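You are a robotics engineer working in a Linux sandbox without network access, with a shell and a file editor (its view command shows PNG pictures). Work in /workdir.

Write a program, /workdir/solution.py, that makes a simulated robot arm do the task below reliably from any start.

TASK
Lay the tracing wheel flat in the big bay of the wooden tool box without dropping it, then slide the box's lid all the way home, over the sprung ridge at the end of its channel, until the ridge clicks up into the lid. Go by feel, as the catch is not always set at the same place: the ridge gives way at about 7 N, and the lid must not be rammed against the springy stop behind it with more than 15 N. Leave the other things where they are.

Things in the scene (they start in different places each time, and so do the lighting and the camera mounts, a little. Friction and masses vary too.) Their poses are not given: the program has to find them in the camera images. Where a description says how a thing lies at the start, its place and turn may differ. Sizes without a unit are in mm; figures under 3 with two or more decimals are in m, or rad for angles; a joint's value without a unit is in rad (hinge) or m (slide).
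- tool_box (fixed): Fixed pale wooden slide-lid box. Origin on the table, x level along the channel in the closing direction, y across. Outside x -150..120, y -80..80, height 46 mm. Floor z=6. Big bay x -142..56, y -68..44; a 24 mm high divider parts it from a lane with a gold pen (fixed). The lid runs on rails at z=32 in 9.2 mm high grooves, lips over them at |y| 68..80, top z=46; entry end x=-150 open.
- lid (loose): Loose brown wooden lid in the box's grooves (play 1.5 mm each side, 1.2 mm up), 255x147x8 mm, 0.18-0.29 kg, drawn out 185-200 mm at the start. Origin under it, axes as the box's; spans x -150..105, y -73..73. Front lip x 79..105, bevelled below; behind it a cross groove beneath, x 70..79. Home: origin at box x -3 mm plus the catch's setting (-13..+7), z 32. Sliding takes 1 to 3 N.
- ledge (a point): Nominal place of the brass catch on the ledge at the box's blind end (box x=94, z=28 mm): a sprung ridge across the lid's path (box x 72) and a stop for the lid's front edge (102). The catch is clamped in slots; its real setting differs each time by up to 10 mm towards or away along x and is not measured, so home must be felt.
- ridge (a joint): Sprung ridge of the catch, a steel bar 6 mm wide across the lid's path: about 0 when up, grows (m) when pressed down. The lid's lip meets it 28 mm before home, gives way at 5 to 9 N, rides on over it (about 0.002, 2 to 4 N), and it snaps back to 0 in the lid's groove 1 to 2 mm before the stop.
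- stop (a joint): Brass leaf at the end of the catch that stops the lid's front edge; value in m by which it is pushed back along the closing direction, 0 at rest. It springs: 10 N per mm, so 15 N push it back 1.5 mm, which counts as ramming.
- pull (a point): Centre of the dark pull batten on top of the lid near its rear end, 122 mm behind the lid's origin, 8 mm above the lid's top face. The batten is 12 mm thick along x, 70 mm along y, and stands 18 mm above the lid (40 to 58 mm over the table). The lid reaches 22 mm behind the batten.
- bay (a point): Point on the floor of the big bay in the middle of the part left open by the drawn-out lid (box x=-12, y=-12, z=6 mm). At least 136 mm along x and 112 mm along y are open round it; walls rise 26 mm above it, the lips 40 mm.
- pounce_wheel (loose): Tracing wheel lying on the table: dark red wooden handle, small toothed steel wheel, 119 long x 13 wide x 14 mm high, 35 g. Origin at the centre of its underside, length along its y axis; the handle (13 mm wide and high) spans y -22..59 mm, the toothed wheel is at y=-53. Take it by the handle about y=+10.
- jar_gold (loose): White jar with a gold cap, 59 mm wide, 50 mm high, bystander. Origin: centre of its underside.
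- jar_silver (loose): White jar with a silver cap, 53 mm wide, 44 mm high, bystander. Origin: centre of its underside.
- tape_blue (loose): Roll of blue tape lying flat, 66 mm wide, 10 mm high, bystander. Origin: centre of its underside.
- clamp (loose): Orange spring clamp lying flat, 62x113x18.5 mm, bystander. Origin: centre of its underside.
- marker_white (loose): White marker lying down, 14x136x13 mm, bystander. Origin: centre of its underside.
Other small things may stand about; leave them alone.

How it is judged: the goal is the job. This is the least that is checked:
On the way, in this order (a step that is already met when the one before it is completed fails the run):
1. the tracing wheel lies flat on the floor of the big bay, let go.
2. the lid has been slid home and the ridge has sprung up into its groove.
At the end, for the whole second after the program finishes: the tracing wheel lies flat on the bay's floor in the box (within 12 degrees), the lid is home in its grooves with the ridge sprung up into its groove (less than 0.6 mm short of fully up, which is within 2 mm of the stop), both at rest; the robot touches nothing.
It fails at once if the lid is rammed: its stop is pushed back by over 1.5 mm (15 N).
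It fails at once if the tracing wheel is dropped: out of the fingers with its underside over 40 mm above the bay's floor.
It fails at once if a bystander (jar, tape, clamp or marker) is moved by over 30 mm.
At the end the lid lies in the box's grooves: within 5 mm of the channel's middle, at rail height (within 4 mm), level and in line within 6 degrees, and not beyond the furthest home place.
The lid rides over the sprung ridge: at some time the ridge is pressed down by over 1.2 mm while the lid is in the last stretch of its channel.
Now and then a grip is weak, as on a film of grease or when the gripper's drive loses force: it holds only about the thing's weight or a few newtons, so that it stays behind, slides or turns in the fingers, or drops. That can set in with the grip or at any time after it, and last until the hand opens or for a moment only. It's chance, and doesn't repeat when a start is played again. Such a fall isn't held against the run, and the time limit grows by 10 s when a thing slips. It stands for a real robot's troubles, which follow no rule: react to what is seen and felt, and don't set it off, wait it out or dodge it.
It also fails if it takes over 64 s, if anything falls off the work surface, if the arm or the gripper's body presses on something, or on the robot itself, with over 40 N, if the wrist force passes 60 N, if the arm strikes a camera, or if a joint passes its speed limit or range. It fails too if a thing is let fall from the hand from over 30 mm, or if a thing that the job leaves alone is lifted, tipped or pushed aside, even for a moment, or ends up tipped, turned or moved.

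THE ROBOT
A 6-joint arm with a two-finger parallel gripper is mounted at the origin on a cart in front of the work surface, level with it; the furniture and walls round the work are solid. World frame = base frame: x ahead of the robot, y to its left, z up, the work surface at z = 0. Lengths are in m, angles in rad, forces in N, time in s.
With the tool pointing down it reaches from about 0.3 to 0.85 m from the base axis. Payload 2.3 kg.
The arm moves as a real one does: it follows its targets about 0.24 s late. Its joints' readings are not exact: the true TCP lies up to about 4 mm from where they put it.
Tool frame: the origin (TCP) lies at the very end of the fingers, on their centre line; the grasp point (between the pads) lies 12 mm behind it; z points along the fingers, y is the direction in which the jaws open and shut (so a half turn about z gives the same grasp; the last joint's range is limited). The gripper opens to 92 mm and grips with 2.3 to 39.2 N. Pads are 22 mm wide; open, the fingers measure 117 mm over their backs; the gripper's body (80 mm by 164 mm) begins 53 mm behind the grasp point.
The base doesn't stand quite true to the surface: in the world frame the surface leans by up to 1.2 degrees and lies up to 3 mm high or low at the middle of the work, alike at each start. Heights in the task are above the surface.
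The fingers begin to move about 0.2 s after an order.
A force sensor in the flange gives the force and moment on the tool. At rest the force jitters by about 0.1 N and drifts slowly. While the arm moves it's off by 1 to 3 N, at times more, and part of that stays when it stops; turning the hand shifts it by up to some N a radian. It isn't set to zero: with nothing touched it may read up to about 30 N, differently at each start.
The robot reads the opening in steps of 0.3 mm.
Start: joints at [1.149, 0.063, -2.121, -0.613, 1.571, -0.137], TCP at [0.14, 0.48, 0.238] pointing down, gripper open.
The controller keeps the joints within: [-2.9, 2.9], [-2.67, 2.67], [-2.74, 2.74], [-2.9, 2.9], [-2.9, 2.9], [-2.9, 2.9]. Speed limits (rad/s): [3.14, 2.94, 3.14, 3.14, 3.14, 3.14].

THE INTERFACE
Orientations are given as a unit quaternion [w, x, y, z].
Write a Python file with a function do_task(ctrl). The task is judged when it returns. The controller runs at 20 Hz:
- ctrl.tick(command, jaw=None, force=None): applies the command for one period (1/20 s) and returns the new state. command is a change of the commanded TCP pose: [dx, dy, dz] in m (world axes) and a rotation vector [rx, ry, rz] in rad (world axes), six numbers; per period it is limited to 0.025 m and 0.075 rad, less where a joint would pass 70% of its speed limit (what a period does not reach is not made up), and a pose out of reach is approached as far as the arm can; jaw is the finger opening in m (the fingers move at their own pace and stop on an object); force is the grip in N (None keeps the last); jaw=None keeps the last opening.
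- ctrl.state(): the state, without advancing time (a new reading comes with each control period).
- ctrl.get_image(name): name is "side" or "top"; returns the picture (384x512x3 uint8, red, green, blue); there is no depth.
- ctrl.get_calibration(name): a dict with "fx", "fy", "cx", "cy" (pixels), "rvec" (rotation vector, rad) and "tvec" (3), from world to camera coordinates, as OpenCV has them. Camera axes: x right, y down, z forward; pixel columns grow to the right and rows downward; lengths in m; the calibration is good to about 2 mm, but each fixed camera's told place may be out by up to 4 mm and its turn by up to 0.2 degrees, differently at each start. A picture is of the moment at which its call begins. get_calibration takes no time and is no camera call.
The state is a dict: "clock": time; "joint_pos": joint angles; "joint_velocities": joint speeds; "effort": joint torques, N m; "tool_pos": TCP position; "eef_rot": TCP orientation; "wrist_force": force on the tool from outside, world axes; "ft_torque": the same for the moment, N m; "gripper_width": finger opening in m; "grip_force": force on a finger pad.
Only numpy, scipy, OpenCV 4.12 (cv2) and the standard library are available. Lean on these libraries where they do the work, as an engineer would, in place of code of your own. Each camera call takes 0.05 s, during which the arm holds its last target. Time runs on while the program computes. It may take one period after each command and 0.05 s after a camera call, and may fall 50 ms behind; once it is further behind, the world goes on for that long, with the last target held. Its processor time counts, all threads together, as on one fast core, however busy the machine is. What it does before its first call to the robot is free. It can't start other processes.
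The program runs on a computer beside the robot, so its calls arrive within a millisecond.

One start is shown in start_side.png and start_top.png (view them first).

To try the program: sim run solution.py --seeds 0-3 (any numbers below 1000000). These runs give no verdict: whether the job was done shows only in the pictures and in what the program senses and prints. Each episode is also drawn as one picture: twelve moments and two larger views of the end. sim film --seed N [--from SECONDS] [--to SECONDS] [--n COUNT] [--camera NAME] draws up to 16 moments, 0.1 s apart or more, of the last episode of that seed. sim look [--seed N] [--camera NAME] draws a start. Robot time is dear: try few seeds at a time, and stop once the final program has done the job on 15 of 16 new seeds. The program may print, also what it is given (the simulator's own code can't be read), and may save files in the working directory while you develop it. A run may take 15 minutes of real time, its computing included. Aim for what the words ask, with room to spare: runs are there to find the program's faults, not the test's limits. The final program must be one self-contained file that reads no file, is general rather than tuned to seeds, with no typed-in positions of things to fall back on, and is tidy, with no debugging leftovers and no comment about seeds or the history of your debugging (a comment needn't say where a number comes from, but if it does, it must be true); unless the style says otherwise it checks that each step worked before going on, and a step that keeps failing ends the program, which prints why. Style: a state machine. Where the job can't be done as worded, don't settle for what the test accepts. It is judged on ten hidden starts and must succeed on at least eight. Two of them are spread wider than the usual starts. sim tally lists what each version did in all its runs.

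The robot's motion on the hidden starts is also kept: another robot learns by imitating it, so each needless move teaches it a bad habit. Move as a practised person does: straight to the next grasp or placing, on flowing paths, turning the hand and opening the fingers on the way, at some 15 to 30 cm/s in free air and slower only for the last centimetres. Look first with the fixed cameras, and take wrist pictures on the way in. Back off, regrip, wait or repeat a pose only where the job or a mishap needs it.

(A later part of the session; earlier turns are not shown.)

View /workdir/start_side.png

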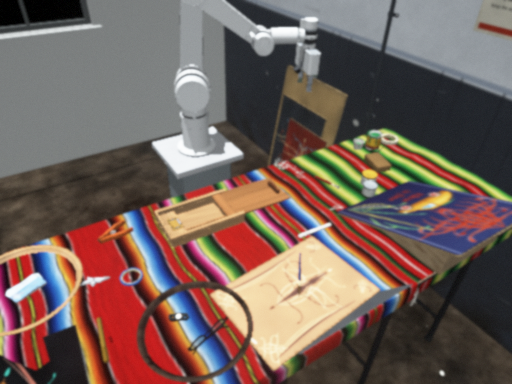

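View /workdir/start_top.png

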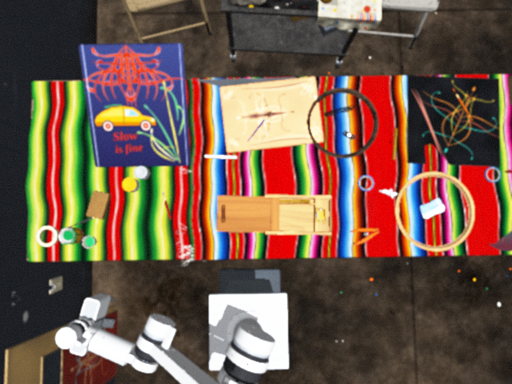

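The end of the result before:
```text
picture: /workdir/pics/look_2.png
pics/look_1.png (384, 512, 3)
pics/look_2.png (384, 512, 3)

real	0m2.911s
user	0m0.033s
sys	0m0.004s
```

```bash
cd /workdir; mkdir -p data; cat > cap.py <<'E'
import numpy as np, pickle, time, os
def do_task(ctrl):
    d={'cal':{n:ctrl.get_calibration(n) for n in('top','side')},'state':ctrl.state()}
    d['top']=[ctrl.get_image('top') for _ in range(4)]
    d['side']=[ctrl.get_image('side') for _ in range(4)]
    n=len([f for f in os.listdir('/workdir/data') if f.startswith('cap')])
    pickle.dump(d,open('/workdir/data/cap_%d.pkl'%time.time_ns(),'wb'))
    print(d['cal'],d['state'],ctrl.state()['clock'])
E
time sim run cap.py --seeds 0-3; ls data pics; sim tally
```

```bash
cd /workdir; mkdir -p looks; for s in $(seq 0 23); do sim look --seed $s --camera top >/dev/null; cp pics/look_$s.png looks/top_$s.png; done; python3 -c "
import cv2,numpy as np
ims=[cv2.resize(cv2.imread(f'looks/top_{s}.png')[140:280,100:380],None,fx=1.7,fy=1.7,interpolation=cv2.INTER_CUBIC) for s in range(24)]
cv2.imwrite('z1.png',np.vstack([np.hstack(ims[i:i+4]) for i in range(0,24,4)]))"
```

View /workdir/z1.png

```text
seed 0: ran (1.7 s)
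  peaks (forces smoothed over 0.04 s; joint_speed as a share of its limit): {'wrist_N': 0.01, 'joint_speed': 0.0}
  printed:
    {'top': {'fx': 370.74513187058153, 'fy': 370.74513187058153, 'cx': 254.89407088321008, 'cy': 192.97923767282305, 'rvec': array([ 2.19856454, -2.18891866,  0.07430169]), 'tvec': array([-0.01460405,  0.55734197,  1.50831932])}, 'side': {'fx': 390.2722478854851, 'fy': 390.2722478854851, 'cx': 253.92220667942135, 'cy': 198.27580490537017, 'rvec': array([ 2.02041832,  1.07623162, -0.56661653]), 'tvec': array([-0.25584259, -0.23049148,  1.75716854])}} {'clock': 0.0, 'joint_pos': array([ 1.14900691,  0.06341635, -2.12153343, -0.61255901,  1.57080595,
           -0.13701475]), 'joint_velocities': array([ 0.00173704, -0.00086921, -0.00397481, -0.00050465, -0.00310005,
           -0.00054625]), 'effort': array([-3.18517972e-01, -1.79498329e+01,  1.38046599e+01, -3.72123656e+00,
           -1.60650834e-02,  6.09236761e-03]), 'tool_pos': array([0.14025635, 0.47940676, 0.23791634]), 'eef_rot': array([ 3.82188972e-04,  8.00293821e-01,  5.99607508e-01, -6.99659610e-04]), 'wrist_force': array([ 2.6140099 ,  4.31168811, -7.17663032]), 'ft_torque': array([ 0.11031503, -0.14913742, -0.04799257]), 'grip_force': 0.0, 'gripper_width': 0.091872} 0.4
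seed 1: ran (1.7 s)
  peaks (forces smoothed over 0.04 s; joint_speed as a share of its limit): {'wrist_N': 0.01, 'joint_speed': 0.0}
  printed:
    {'top': {'fx': 370.74513187058153, 'fy': 370.74513187058153, 'cx': 254.89407088321008, 'cy': 192.97923767282305, 'rvec': array([ 2.18637125, -2.22825457,  0.05600302]), 'tvec': array([-0.02189734,  0.52664937,  1.51703436])}, 'side': {'fx': 390.2722478854851, 'fy': 390.2722478854851, 'cx': 253.92220667942135, 'cy': 198.27580490537017, 'rvec': array([ 2.02487875,  1.11045647, -0.56297208]), 'tvec': array([-0.2417607 , -0.25934225,  1.7794765 ])}} {'clock': 0.0, 'joint_pos': array([ 1.14901379,  0.06342266, -2.12154303, -0.61256586,  1.5708079 ,
           -0.13699655]), 'joint_velocities': array([-0.00066738,  0.00082574, -0.00346199,  0.00079774,  0.0035907 ,
            0.00248758]), 'effort': array([-3.15105113e-01, -1.79704705e+01,  1.38124492e+01, -3.71889934e+00,
            1.32608584e-03,  1.44529385e-02]), 'tool_pos': array([0.14025159, 0.47940551, 0.23791013]), 'eef_rot': array([ 3.83541561e-04,  8.00297212e-01,  5.99602976e-01, -7.04085068e-04]), 'wrist_force': array([ 0.44525271, -4.61841731, -1.86429643]), 'ft_torque': array([-0.03639243,  0.02350172, -0.04287323]), 'grip_force': 0.0, 'gripper_width': 0.091872} 0.4
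seed 2: ran (1.7 s)
  peaks (forces smoothed over 0.04 s; joint_speed as a share of its limit): {'wrist_N': 0.01, 'joint_speed': 0.0}
  printed:
    {'top': {'fx': 370.74513187058153, 'fy': 370.74513187058153, 'cx': 254.89407088321008, 'cy': 192.97923767282305, 'rvec': array([ 2.16107451, -2.22481587,  0.06585013]), 'tvec': array([-0.00892986,  0.54173392,  1.53486174])}, 'side': {'fx': 390.2722478854851, 'fy': 390.2722478854851, 'cx': 253.92220667942135, 'cy': 198.27580490537017, 'rvec': array([ 2.02711251,  1.06027391, -0.55535878]), 'tvec': array([-0.29397651, -0.22688976,  1.77909658])}} {'clock': 0.0, 'joint_pos': array([ 1.14902305,  0.06342289, -2.12153861, -0.61255965,  1.57080041,
           -0.13699103]), 'joint_velocities': array([-0.00110097, -0.00134512,  0.00171821,  0.00219695,  0.00190594,
           -0.0031029 ]), 'effort': array([-3.18461434e-01, -1.79843433e+01,  1.38040449e+01, -3.72155031e+00,
           -1.46370351e-02, -1.15395446e-02]), 'tool_pos': array([0.14024883, 0.47940651, 0.2379108 ]), 'eef_rot': array([ 3.87309745e-04,  8.00296088e-01,  5.99604475e-01, -7.03150304e-04]), 'wrist_force': array([-0.20181222, -1.34227167, -6.29397174]), 'ft_torque': array([ 0.04649769,  0.08983847, -0.01876879]), 'grip_force': 0.0, 'gripper_width': 0.091872} 0.4
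seed 3: ran (1.7 s)
  peaks (forces smoothed over 0.04 s; joint_speed as a share of its limit): {'wrist_N': 0.01, 'joint_speed': 0.0}
  printed:
    {'top': {'fx': 370.74513187058153, 'fy': 370.74513187058153, 'cx': 254.89407088321008, 'cy': 192.97923767282305, 'rvec': array([ 2.1854368 , -2.21304995,  0.05271142]), 'tvec': array([-0.01744094,  0.53825193,  1.53557246])}, 'side': {'fx': 390.2722478854851, 'fy': 390.2722478854851, 'cx': 253.92220667942135, 'cy': 198.27580490537017, 'rvec': array([ 2.02252998,  1.09273691, -0.52186759]), 'tvec': array([-0.28763708, -0.2583695 ,  1.75693646])}} {'clock': 0.0, 'joint_pos': array([ 1.14901638,  0.06342166, -2.12154548, -0.61256043,  1.57081716,
           -0.13700017]), 'joint_velocities': array([-0.00167358,  0.00195006, -0.00011235,  0.00288908, -0.00088775,
           -0.00228638]), 'effort': array([-3.31633681e-01, -1.80076509e+01,  1.38004993e+01, -3.70389373e+00,
           -7.21040536e-03, -2.45980485e-03]), 'tool_pos': array([0.1402476 , 0.47940475, 0.23790833]), 'eef_rot': array([ 3.81155912e-04,  8.00295350e-01,  5.99605458e-01, -7.09334175e-04]), 'wrist_force': array([2.18957518, 0.33128811, 0.86875404]), 'ft_torque': array([-2.26421540e-05, -2.97307213e-02, -6.56668256e-03]), 'grip_force': 0.0, 'gripper_width': 0.091872} 0.4
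4 run
data:
cap_1799214226625465744.pkl
cap_1799214227108476539.pkl
cap_1799214227939776644.pkl
cap_1799214227953707634.pkl

pics:
look_1.png
look_2.png
version 1, cap.py: 4 runs, on seeds 0-3; peak wrist force 0 N, highest fall 0 mm, largest shift of a thing to be left alone 0 mm
The program as it stands hasn't run.

real	0m8.318s
user	0m0.033s
sys	0m0.007s
```

```text
cp: cannot stat 'pics/look_0.png': No such file or directory
[ WARN:0@0.010] global loadsave.cpp:275 findDecoder imread_('looks/top_0.png'): can't open/read file: check file path/integrity
Traceback (most recent call last):
  File "<string>", line 3, in <module>
    ims=[cv2.resize(cv2.imread(f'looks/top_{s}.png')[140:280,100:380],None,fx=1.7,fy=1.7,interpolation=cv2.INTER_CUBIC) for s in range(24)]
                    ~~~~~~~~~~~~~~~~~~~~~~~~~~~~~~~~^^^^^^^^^^^^^^^^^
TypeError: 'NoneType' object is not subscriptable
```

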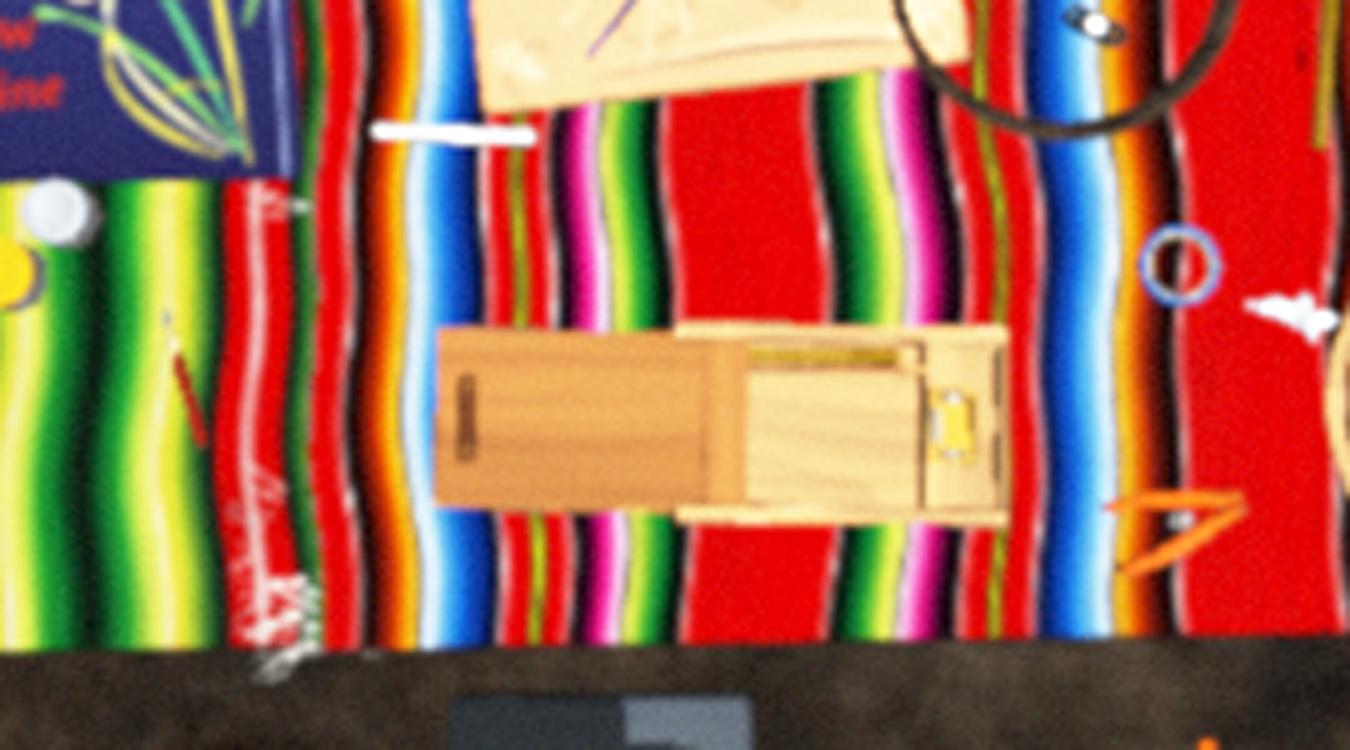

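```bash
cd /workdir; ls pics looks|head -60; sim look --seed 24 --camera top; cp pics/look_24.png looks/top_24.png; python3 -c "
import cv2,numpy as np
ims=[cv2.resize(cv2.imread(f'looks/top_{s}.png')[140:280,100:380],None,fx=1.7,fy=1.7,interpolation=cv2.INTER_CUBIC) for s in range(1,25)]
cv2.imwrite('z1.png',np.vstack([np.hstack(ims[i:i+4]) for i in range(0,24,4)]))"
```

View /workdir/z1.png

```text
looks:
top_1.png
top_10.png
top_11.png
top_12.png
top_13.png
top_14.png
top_15.png
top_16.png
top_17.png
top_18.png
top_19.png
top_2.png
top_20.png
top_21.png
top_22.png
top_23.png
top_3.png
top_4.png
top_5.png
top_6.png
top_7.png
top_8.png
top_9.png

pics:
look_1.png
look_10.png
look_11.png
look_12.png
look_13.png
look_14.png
look_15.png
look_16.png
look_17.png
look_18.png
look_19.png
look_2.png
look_20.png
look_21.png
look_22.png
look_23.png
look_24.png
look_25.png
look_26.png
look_3.png
look_4.png
look_5.png
look_6.png
look_7.png
look_8.png
look_9.png
picture: /workdir/pics/look_27.png
```

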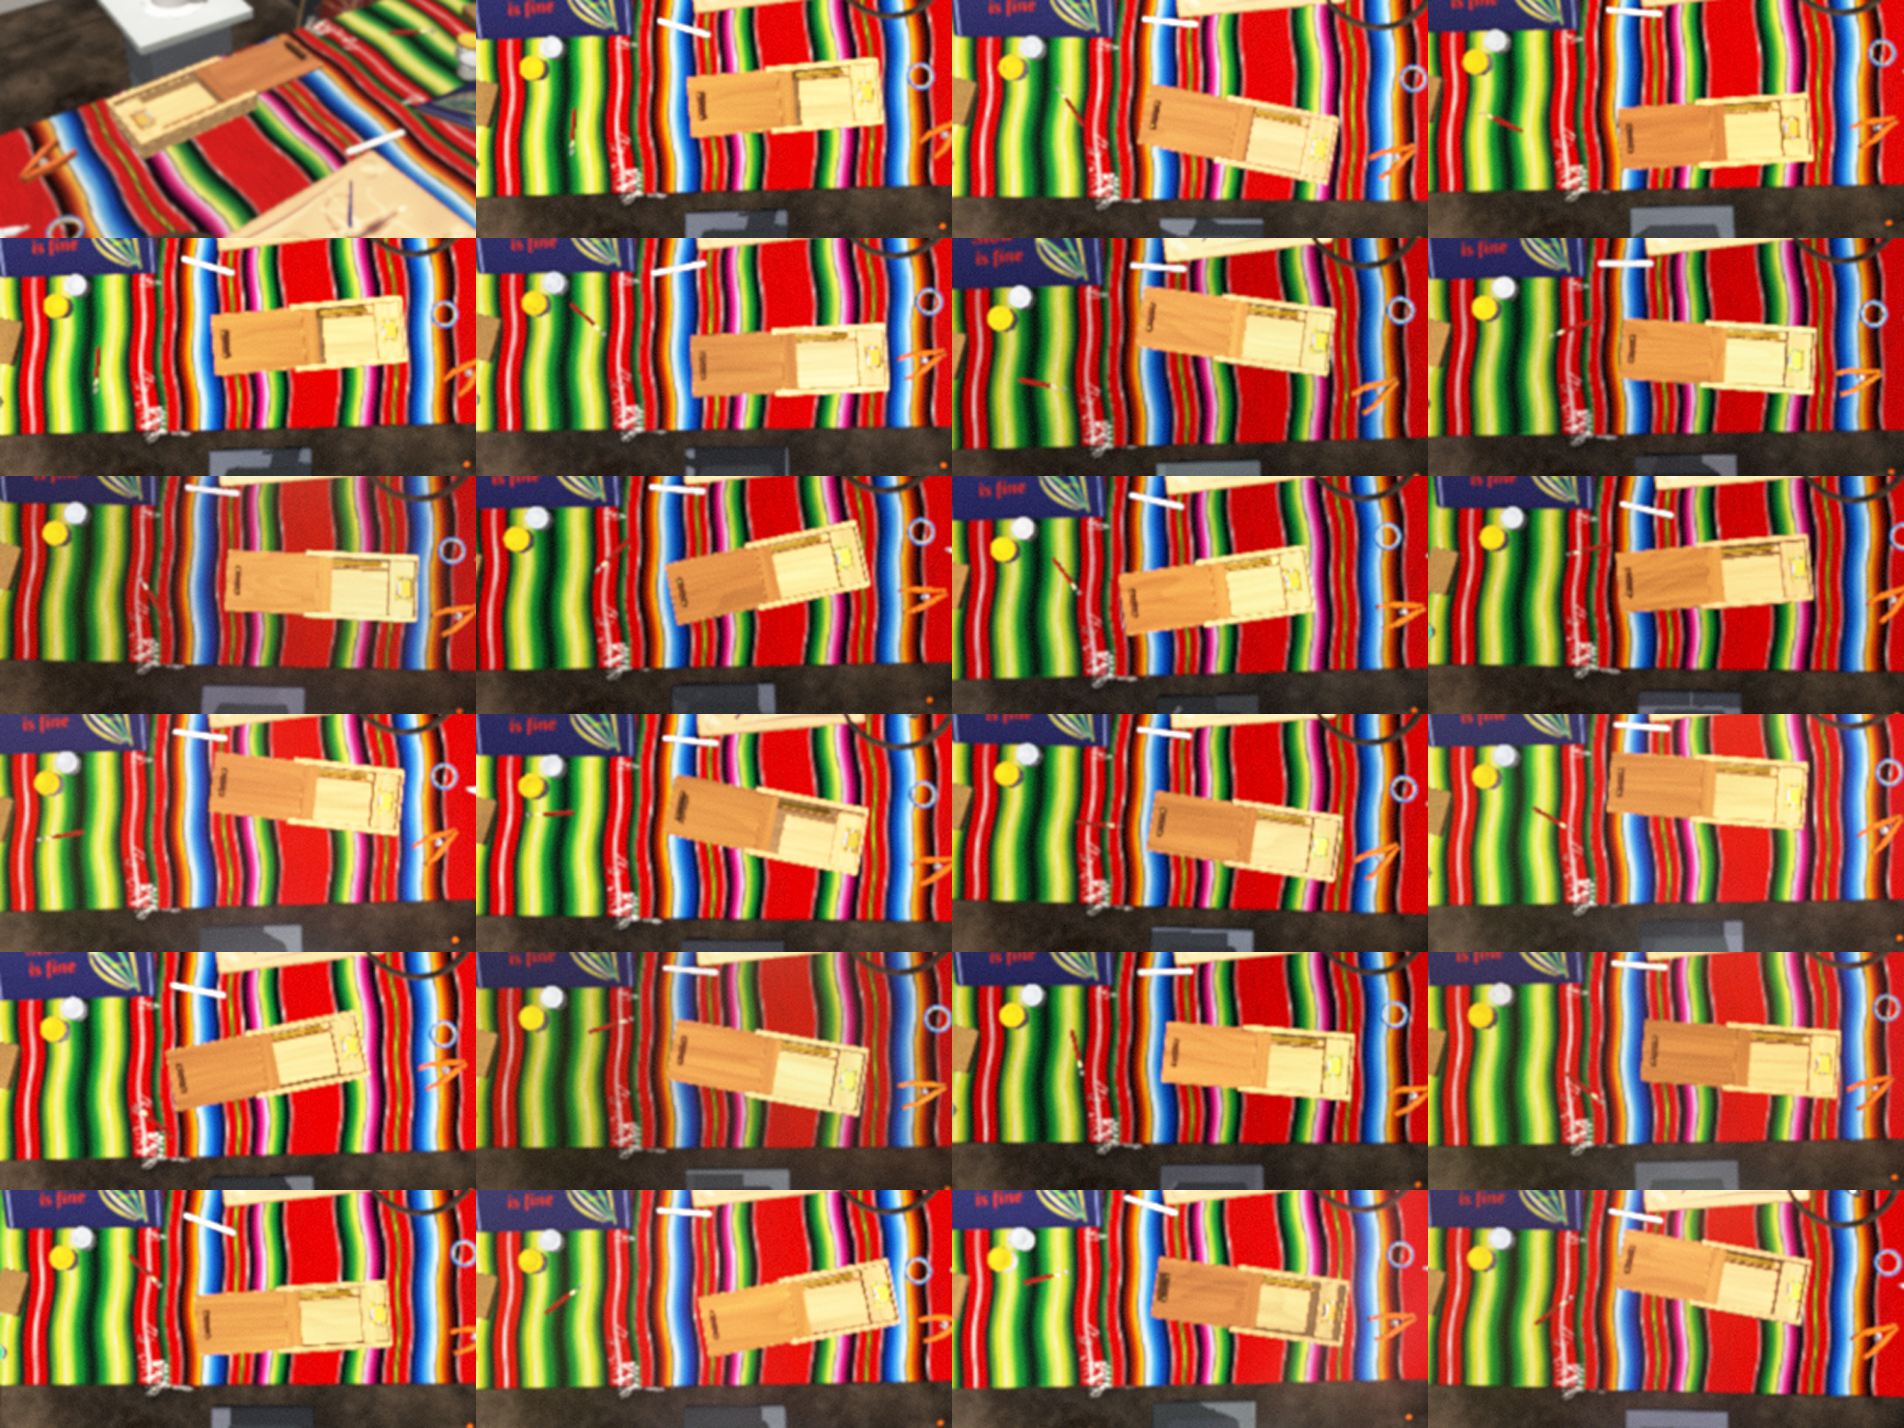

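```bash
cd /workdir; rm looks/*; for s in $(seq 0 79); do for c in top side; do f=$(sim look --seed $s --camera $c | awk '{print $2}'); mv $f looks/${c}_$s.png; done; done; ls looks | wc -l; sim tally
```

```text
160
version 1, cap.py: 4 runs, on seeds 0-3; peak wrist force 0 N, highest fall 0 mm, largest shift of a thing to be left alone 0 mm
The program as it stands hasn't run.
```

```bash
cd /workdir; cat > prep.py <<'E'
import cv2,numpy as np,pickle,glob
caps=[pickle.load(open(f,'rb')) for f in sorted(glob.glob('data/cap*'))]
caps.sort(key=lambda d:[-0.0146,-0.0219,-0.0089,-0.0174].index(round(d['cal']['top']['tvec'][0],4)))
def K(c):return np.array([[c['fx'],0,c['cx']],[0,c['fy'],c['cy']],[0,0,1]])
def Hm(c,z=0):
    R=cv2.Rodrigues(c['rvec'])[0];return K(c)@np.c_[R[:,0],R[:,1],R[:,2]*z+c['tvec']]
res=.003
A=np.array([[0,-res,1.05],[-res,0,0.95],[0,0,1]])
def rect(im,c):return cv2.warpPerspective(im,Hm(c)@A,(600,260),flags=cv2.INTER_CUBIC|cv2.WARP_INVERSE_MAP)
out={}
sift=cv2.SIFT_create()
for cam in('top','side'):
    c0=caps[0]['cal'][cam];ref=np.mean(caps[0][cam],0).astype(np.uint8)
    m=np.zeros((384,512),np.uint8)
    P=np.array([[.33,.85],[.33,-.9],[.98,-.9],[.98,.85]])
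    cv2.fillPoly(m,[cv2.perspectiveTransform(P[None],Hm(c0)).astype(np.int32)],255)
    P=np.array([[.3,.25],[.3,-.35],[.65,-.35],[.65,.25]])
    cv2.fillPoly(m,[cv2.perspectiveTransform(P[None],Hm(c0)).astype(np.int32)],0)
    g=lambda i:i[...,1].copy()
    k0,d0=sift.detectAndCompute(g(ref),m)
    for s in range(80):
        im=cv2.imread(f'looks/{cam}_{s}.png')[...,::-1].copy()
        k,d=sift.detectAndCompute(g(im),None)
        mm=[a for a,b in cv2.BFMatcher().knnMatch(d0,d,k=2) if a.distance<.75*b.distance]
        H,_=cv2.findHomography(np.float32([k0[a.queryIdx].pt for a in mm]),np.float32([k[a.trainIdx].pt for a in mm]),cv2.RANSAC,1.5)
        cc,Hi=cv2.findTransformECC(g(im),g(ref),np.linalg.inv(H).astype(np.float32)/np.float32(np.linalg.inv(H)[2,2]),cv2.MOTION_HOMOGRAPHY,(3,50,1e-5),m,1)
        H=np.linalg.inv(Hi)
        W=np.array([[x,y,0] for x in np.linspace(.35,.9,5) for y in np.linspace(-.5,.7,5)])
        uv=cv2.perspectiveTransform(W[None,:,:2].copy(),H@Hm(c0))[0]
        ok,r,t=cv2.solvePnP(W,uv,K(c0),None,c0['rvec'].copy(),c0['tvec'].copy(),True)
        c=dict(c0,rvec=r.ravel(),tvec=t.ravel())
        if s<4:
            print(cam,s,cc,(cv2.perspectiveTransform(uv[None],np.linalg.inv(Hm(caps[s]['cal'][cam])))[0]-W[:,:2]).mean(0), np.std(np.array(caps[s][cam],float),0).mean())
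        out.setdefault(s,{})[cam]=(im,c)
pickle.dump(out,open('data/set.pkl','wb'))
bg={cam:np.median([rect(*out[s][cam]) for s in out],0).astype(np.uint8) for cam in('top','side')}
cv2.imwrite('z1.png',cv2.resize(np.vstack([bg['top'],bg['side']])[...,::-1],None,fx=3,fy=3,interpolation=cv2.INTER_CUBIC))
E
python3 prep.py
```

View /workdir/z1.png

```text
top 0 0.9995931575866894 [2.66978021e-05 2.41361128e-06] 1.9844560224953878
top 1 0.9907380712758971 [-0.00580261  0.00506665] 1.9941165931111169
top 2 0.9701504961955334 [0.00079991 0.00137578] 2.012352585802077
top 3 0.9701136945923624 [-0.00356659 -0.00433251] 2.0245783293725492
side 0 0.9997620206549519 [1.37557369e-06 3.08273255e-06] 1.0686619423712274
side 1 0.98779302680993 [ 0.00520463 -0.00475231] 1.0486179940233458
side 2 0.9799018900317816 [ 0.00606492 -0.00282904] 1.0239668598175102
side 3 0.9815031968655747 [ 0.00697659 -0.00610182] 1.096505462678633
```

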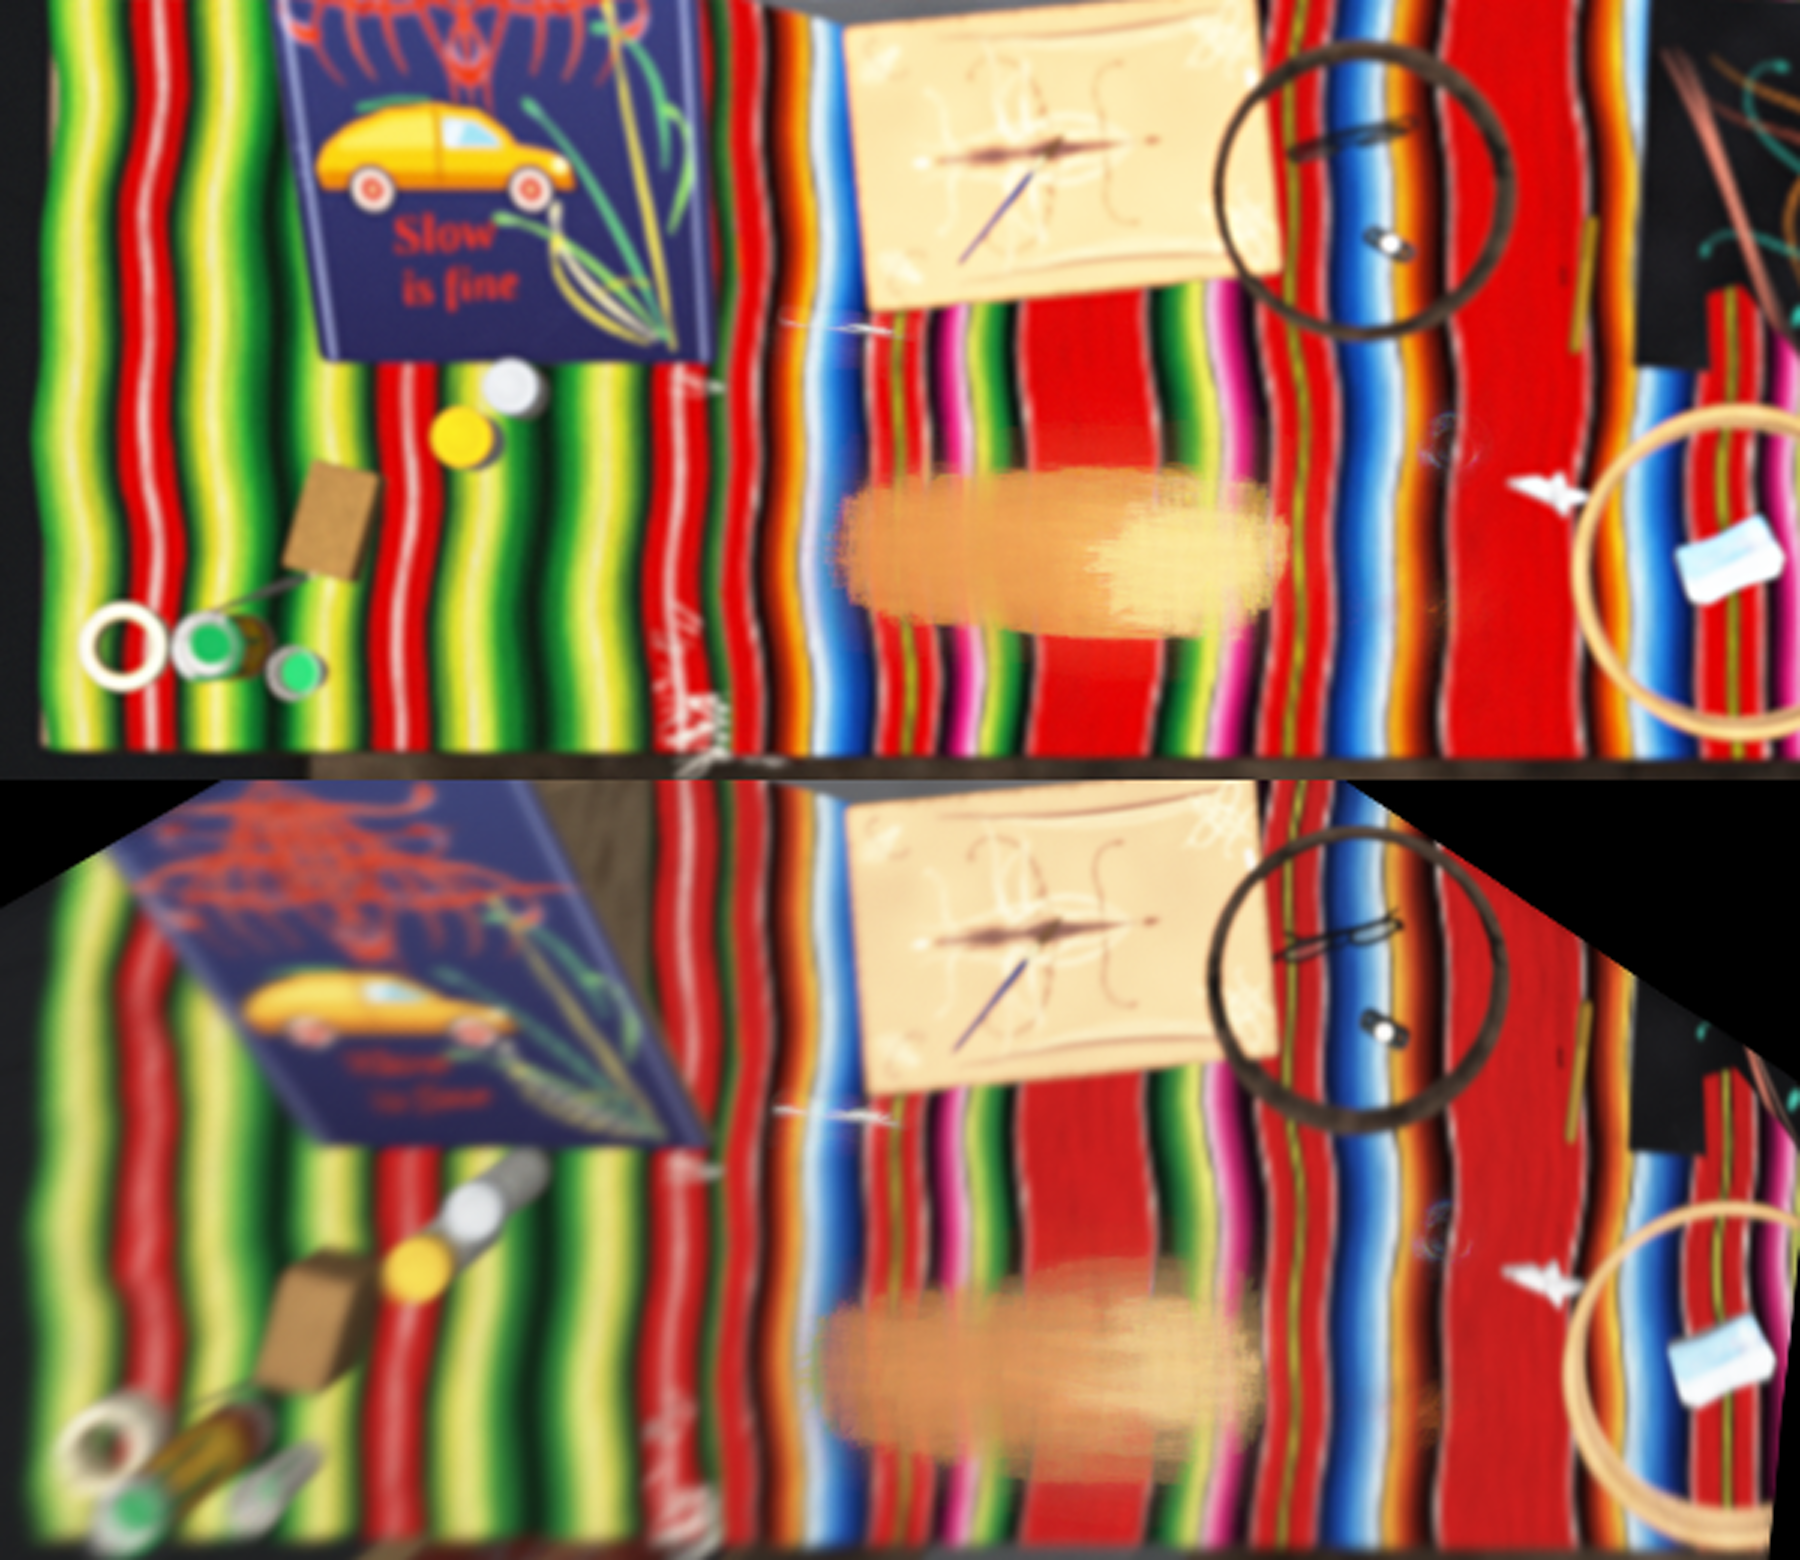

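```bash
cd /workdir; cat > gt.py <<'E'
import cv2,numpy as np,pickle
D=pickle.load(open('data/set.pkl','rb'))
def K(c):return np.array([[c['fx'],0,c['cx']],[0,c['fy'],c['cy']],[0,0,1]])
def Hm(c,z=0):
    R=cv2.Rodrigues(c['rvec'])[0];return K(c)@np.c_[R[:,0],R[:,1],R[:,2]*z+c['tvec']]
res=.002
A=np.array([[0,-res,.72],[-res,0,0.60],[0,0,1]])
def rect(im,c):return cv2.warpPerspective(im,Hm(c)@A,(220,220),flags=cv2.INTER_CUBIC|cv2.WARP_INVERSE_MAP)
R={cam:np.array([rect(*D[s][cam]) for s in D],np.float32) for cam in('top','side')}
bg=np.median(R['top'],0)
G={};tiles=[]
for s in D:
    im=R['top'][s]
    u,v=np.meshgrid(np.linspace(-1,1,220),np.linspace(-1,1,220))
    F=np.dstack([bg,np.ones_like(u),u,v,bg*u[...,None],bg*v[...,None]]).reshape(-1,12);Y=im.reshape(-1,3)
    w=np.ones(len(F))
    for _ in range(5):
        B=np.linalg.lstsq(F*w[:,None],Y*w[:,None],rcond=None)[0];r=np.linalg.norm(Y-F@B,axis=1);w=1/np.sqrt(1+(r/10)**2)
    b=(F@B).reshape(220,220,3)
    hc=np.array([140,35,20.])
    d=hc-b
    llr=(np.sum((im-b)**2,2)-np.sum((im-b-.8*d)**2,2))
    llr=np.clip(llr,-3000,3000).astype(np.float32)
    best=(-1e18,)
    for a in np.arange(0,180,3):
        k=np.zeros((51,51),np.float32);t=np.radians(a);yy,xx=np.mgrid[-25:26,-25:26]
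        al=-yy*np.cos(t)-xx*np.sin(t);ac=yy*np.sin(t)-xx*np.cos(t)
        k=(np.clip(20.5-abs(al),0,1)*np.clip(2.5-abs(ac),0,1)).astype(np.float32)
        sc=cv2.filter2D(llr,-1,k/k.sum());i=np.unravel_index(sc.argmax(),sc.shape)
        if sc[i]>best[0]:best=(sc[i],i,a)
    _,(r,c),a=best
    G[s]=(.72-res*r,.6-res*c,np.radians(a));print(s,np.round(G[s],3),int(best[0]))
    t=[cv2.resize(cv2.getRectSubPix(R[cam][s],(80,80),(float(c),float(r))) if 0 else cv2.getRectSubPix(R[cam][s].astype(np.uint8),(80,80),(float(c),float(r))),None,fx=1.5,fy=1.5) for cam in('top','side')]
    t=np.hstack(t);cv2.putText(t,str(s),(2,14),0,.5,(255,255,255),2);tiles.append(t)
pickle.dump(G,open('data/gt.pkl','wb'))
cv2.imwrite('z1.png',np.vstack([np.hstack(tiles[i:i+8]) for i in range(0,80,8)])[...,::-1])
E
python3 gt.py | column -c 200
```

View /workdir/z1.png

```text
bash: column: command not found
Exception ignored on flushing sys.stdout:
BrokenPipeError: [Errno 32] Broken pipe
```

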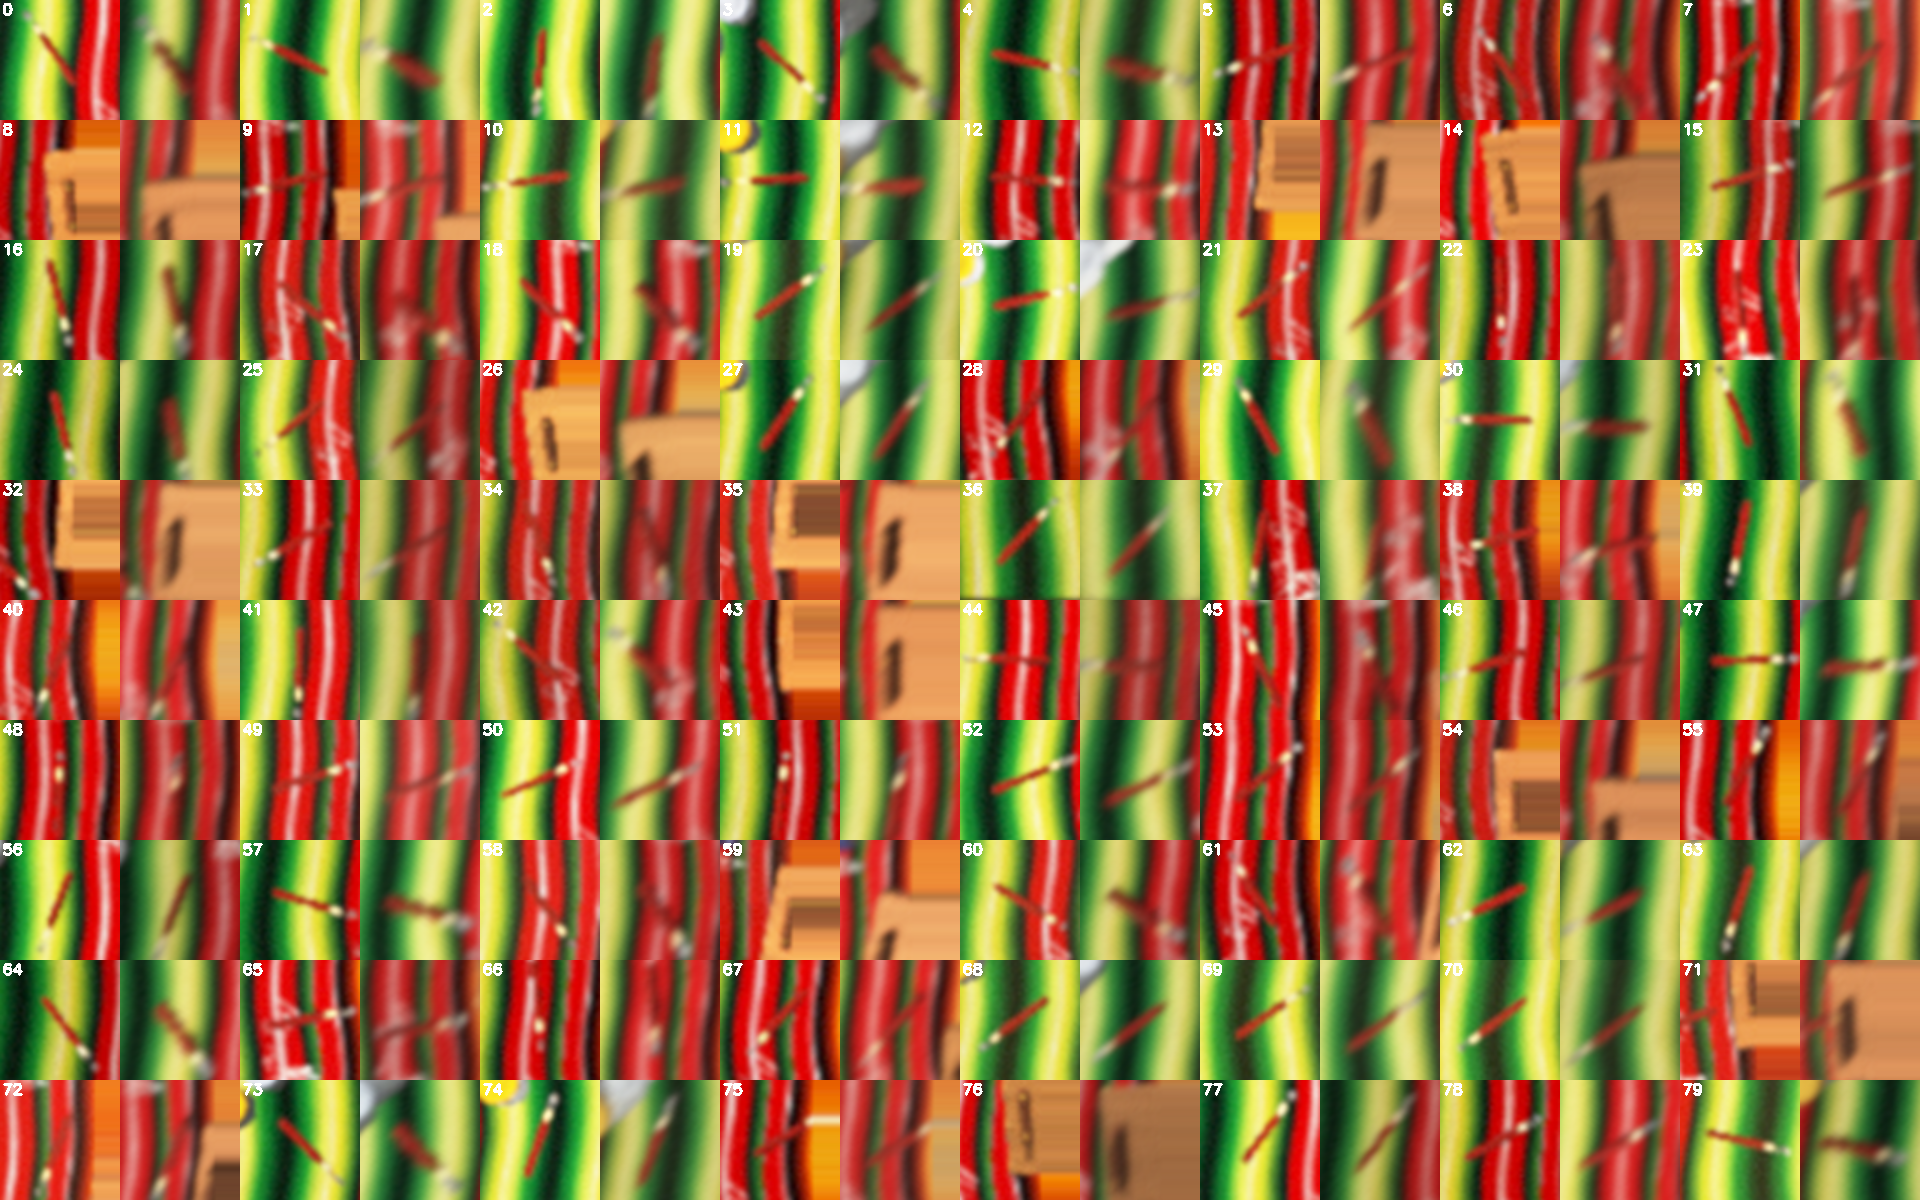

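```bash
cd /workdir; cat > app.py <<'E'
from gt0 import *
import sys
G=pickle.load(open('data/gt.pkl','rb'))
good=[s for s in D if s not in(8,13,14,26,32,35,43,54,59,71,76)]
T=[]
for s in good:
    x,y,a=G[s];im,c=D[s]['top']
    u=np.array([np.cos(a),np.sin(a)]);v=np.array([-u[1],u[0]])
    A=np.array([[u[0]*.001,v[0]*.001,0],[u[1]*.001,v[1]*.001,0],[0,0,1]]);A[:2,2]=np.array([x,y])-u*.1-v*.025
    t=cv2.warpPerspective(im,Hm(c)@A,(201,51),flags=cv2.INTER_CUBIC|cv2.WARP_INVERSE_MAP).astype(float)
    if t[23:28,140:160,2].mean()>t[23:28,40:60,2].mean():t=t[::-1,::-1]
    T.append(t)
T=np.array(T);m=np.median(T,0)
np.set_printoptions(linewidth=200,suppress=True)
print(np.c_[np.arange(10,160,4)-100,m[25,10:160:4],T.std(0)[25,10:160:4]].round())
print(np.c_[np.arange(-14,15,2),m[11:40:2,100],T.std(0)[11:40:2,100],m[11:40:2,52]].round())
print(np.percentile(T[:,25,80:120].mean(1),[0,10,50,90,100],axis=0))
print(np.percentile([G[s] for s in good],[0,100],axis=0))
cv2.imwrite('z1.png',cv2.resize(np.vstack([m,T.std(0)*3,T[1],T[2]]).clip(0,255).astype(np.uint8)[...,::-1],None,fx=5,fy=5))
E
head -7 gt.py > gt0.py; python3 app.py
```

View /workdir/z1.png

```text
[[-90. 156. 103.  42.  76.  81.  51.]
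 [-86. 178.  96.  41.  76.  82.  49.]
 [-82. 188.  90.  52.  71.  81.  47.]
 [-78. 177. 118.  83.  60.  73.  47.]
 [-74. 177. 144. 102.  51.  66.  48.]
 [-70. 174. 142. 105.  50.  59.  44.]
 [-66. 177. 138.  99.  51.  57.  37.]
 [-62. 184. 143.  97.  50.  56.  35.]
 [-58. 197. 157. 116.  47.  54.  38.]
 [-54. 220. 181. 145.  50.  59.  46.]
 [-50. 230. 215. 157.  50.  65.  50.]
 [-46. 230. 208. 152.  41.  62.  44.]
 [-42. 214. 174. 120.  29.  50.  38.]
 [-38. 198. 114.  82.  26.  53.  44.]
 [-34. 179.  77.  44.  25.  59.  49.]
 [-30. 177.  57.  33.  22.  54.  44.]
 [-26. 177.  51.  31.  17.  43.  34.]
 [-22. 178.  49.  29.  14.  31.  25.]
 [-18. 178.  47.  30.  12.  26.  20.]
 [-14. 177.  47.  30.  12.  25.  18.]
 [-10. 177.  45.  30.  12.  26.  19.]
 [ -6. 176.  46.  30.  11.  25.  18.]
 [ -2. 177.  47.  30.  10.  21.  14.]
 [  2. 179.  48.  30.  10.  22.  16.]
 [  6. 178.  47.  30.  11.  29.  21.]
 [ 10. 179.  48.  30.  12.  30.  23.]
 [ 14. 179.  49.  31.  11.  27.  19.]
 [ 18. 178.  47.  30.  10.  18.  12.]
 [ 22. 178.  45.  30.   9.  12.   7.]
 [ 26. 176.  48.  29.   9.  13.   8.]
 [ 30. 175.  48.  30.  10.  18.  14.]
 [ 34. 171.  51.  32.  16.  23.  16.]
 [ 38. 168.  59.  35.  36.  35.  16.]
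 [ 42. 163.  65.  37.  63.  55.  24.]
 [ 46. 155.  74.  39.  74.  67.  30.]
 [ 50. 148.  80.  37.  75.  72.  32.]
 [ 54. 152.  98.  40.  77.  75.  32.]
 [ 58. 156.  99.  40.  82.  78.  33.]]
[[-14. 122.  80.  42.  82.  70.  35. 199. 106.  46.]
 [-12. 125.  75.  40.  78.  68.  35. 194. 109.  49.]
 [-10. 129.  72.  38.  71.  65.  33. 196. 110.  59.]
 [ -8. 131.  72.  39.  58.  56.  29. 198. 126.  71.]
 [ -6. 145.  72.  36.  42.  44.  23. 203. 144.  97.]
 [ -4. 162.  62.  33.  26.  31.  18. 216. 180. 124.]
 [ -2. 174.  50.  31.  14.  22.  15. 229. 209. 153.]
 [  0. 178.  48.  30.  10.  20.  14. 234. 220. 163.]
 [  2. 175.  50.  32.  15.  23.  14. 228. 215. 149.]
 [  4. 162.  56.  35.  27.  31.  14. 210. 192. 121.]
 [  6. 138.  64.  37.  43.  41.  16. 204. 168. 100.]
 [  8. 108.  72.  37.  60.  51.  21. 184. 147.  74.]
 [ 10.  85.  78.  38.  73.  57.  26. 173. 137.  58.]
 [ 12.  80.  81.  41.  81.  59.  29. 185. 128.  45.]
 [ 14.  76.  83.  40.  85.  60.  32. 183. 116.  42.]]
[[160.65   33.225  23.2  ]
 [169.81   37.27   24.775]
 [177.45   48.8    30.8  ]
 [187.315  70.455  39.49 ]
 [208.475 112.7    83.25 ]]
[[0.378      0.208      0.        ]
 [0.592      0.452      3.08923278]]
```

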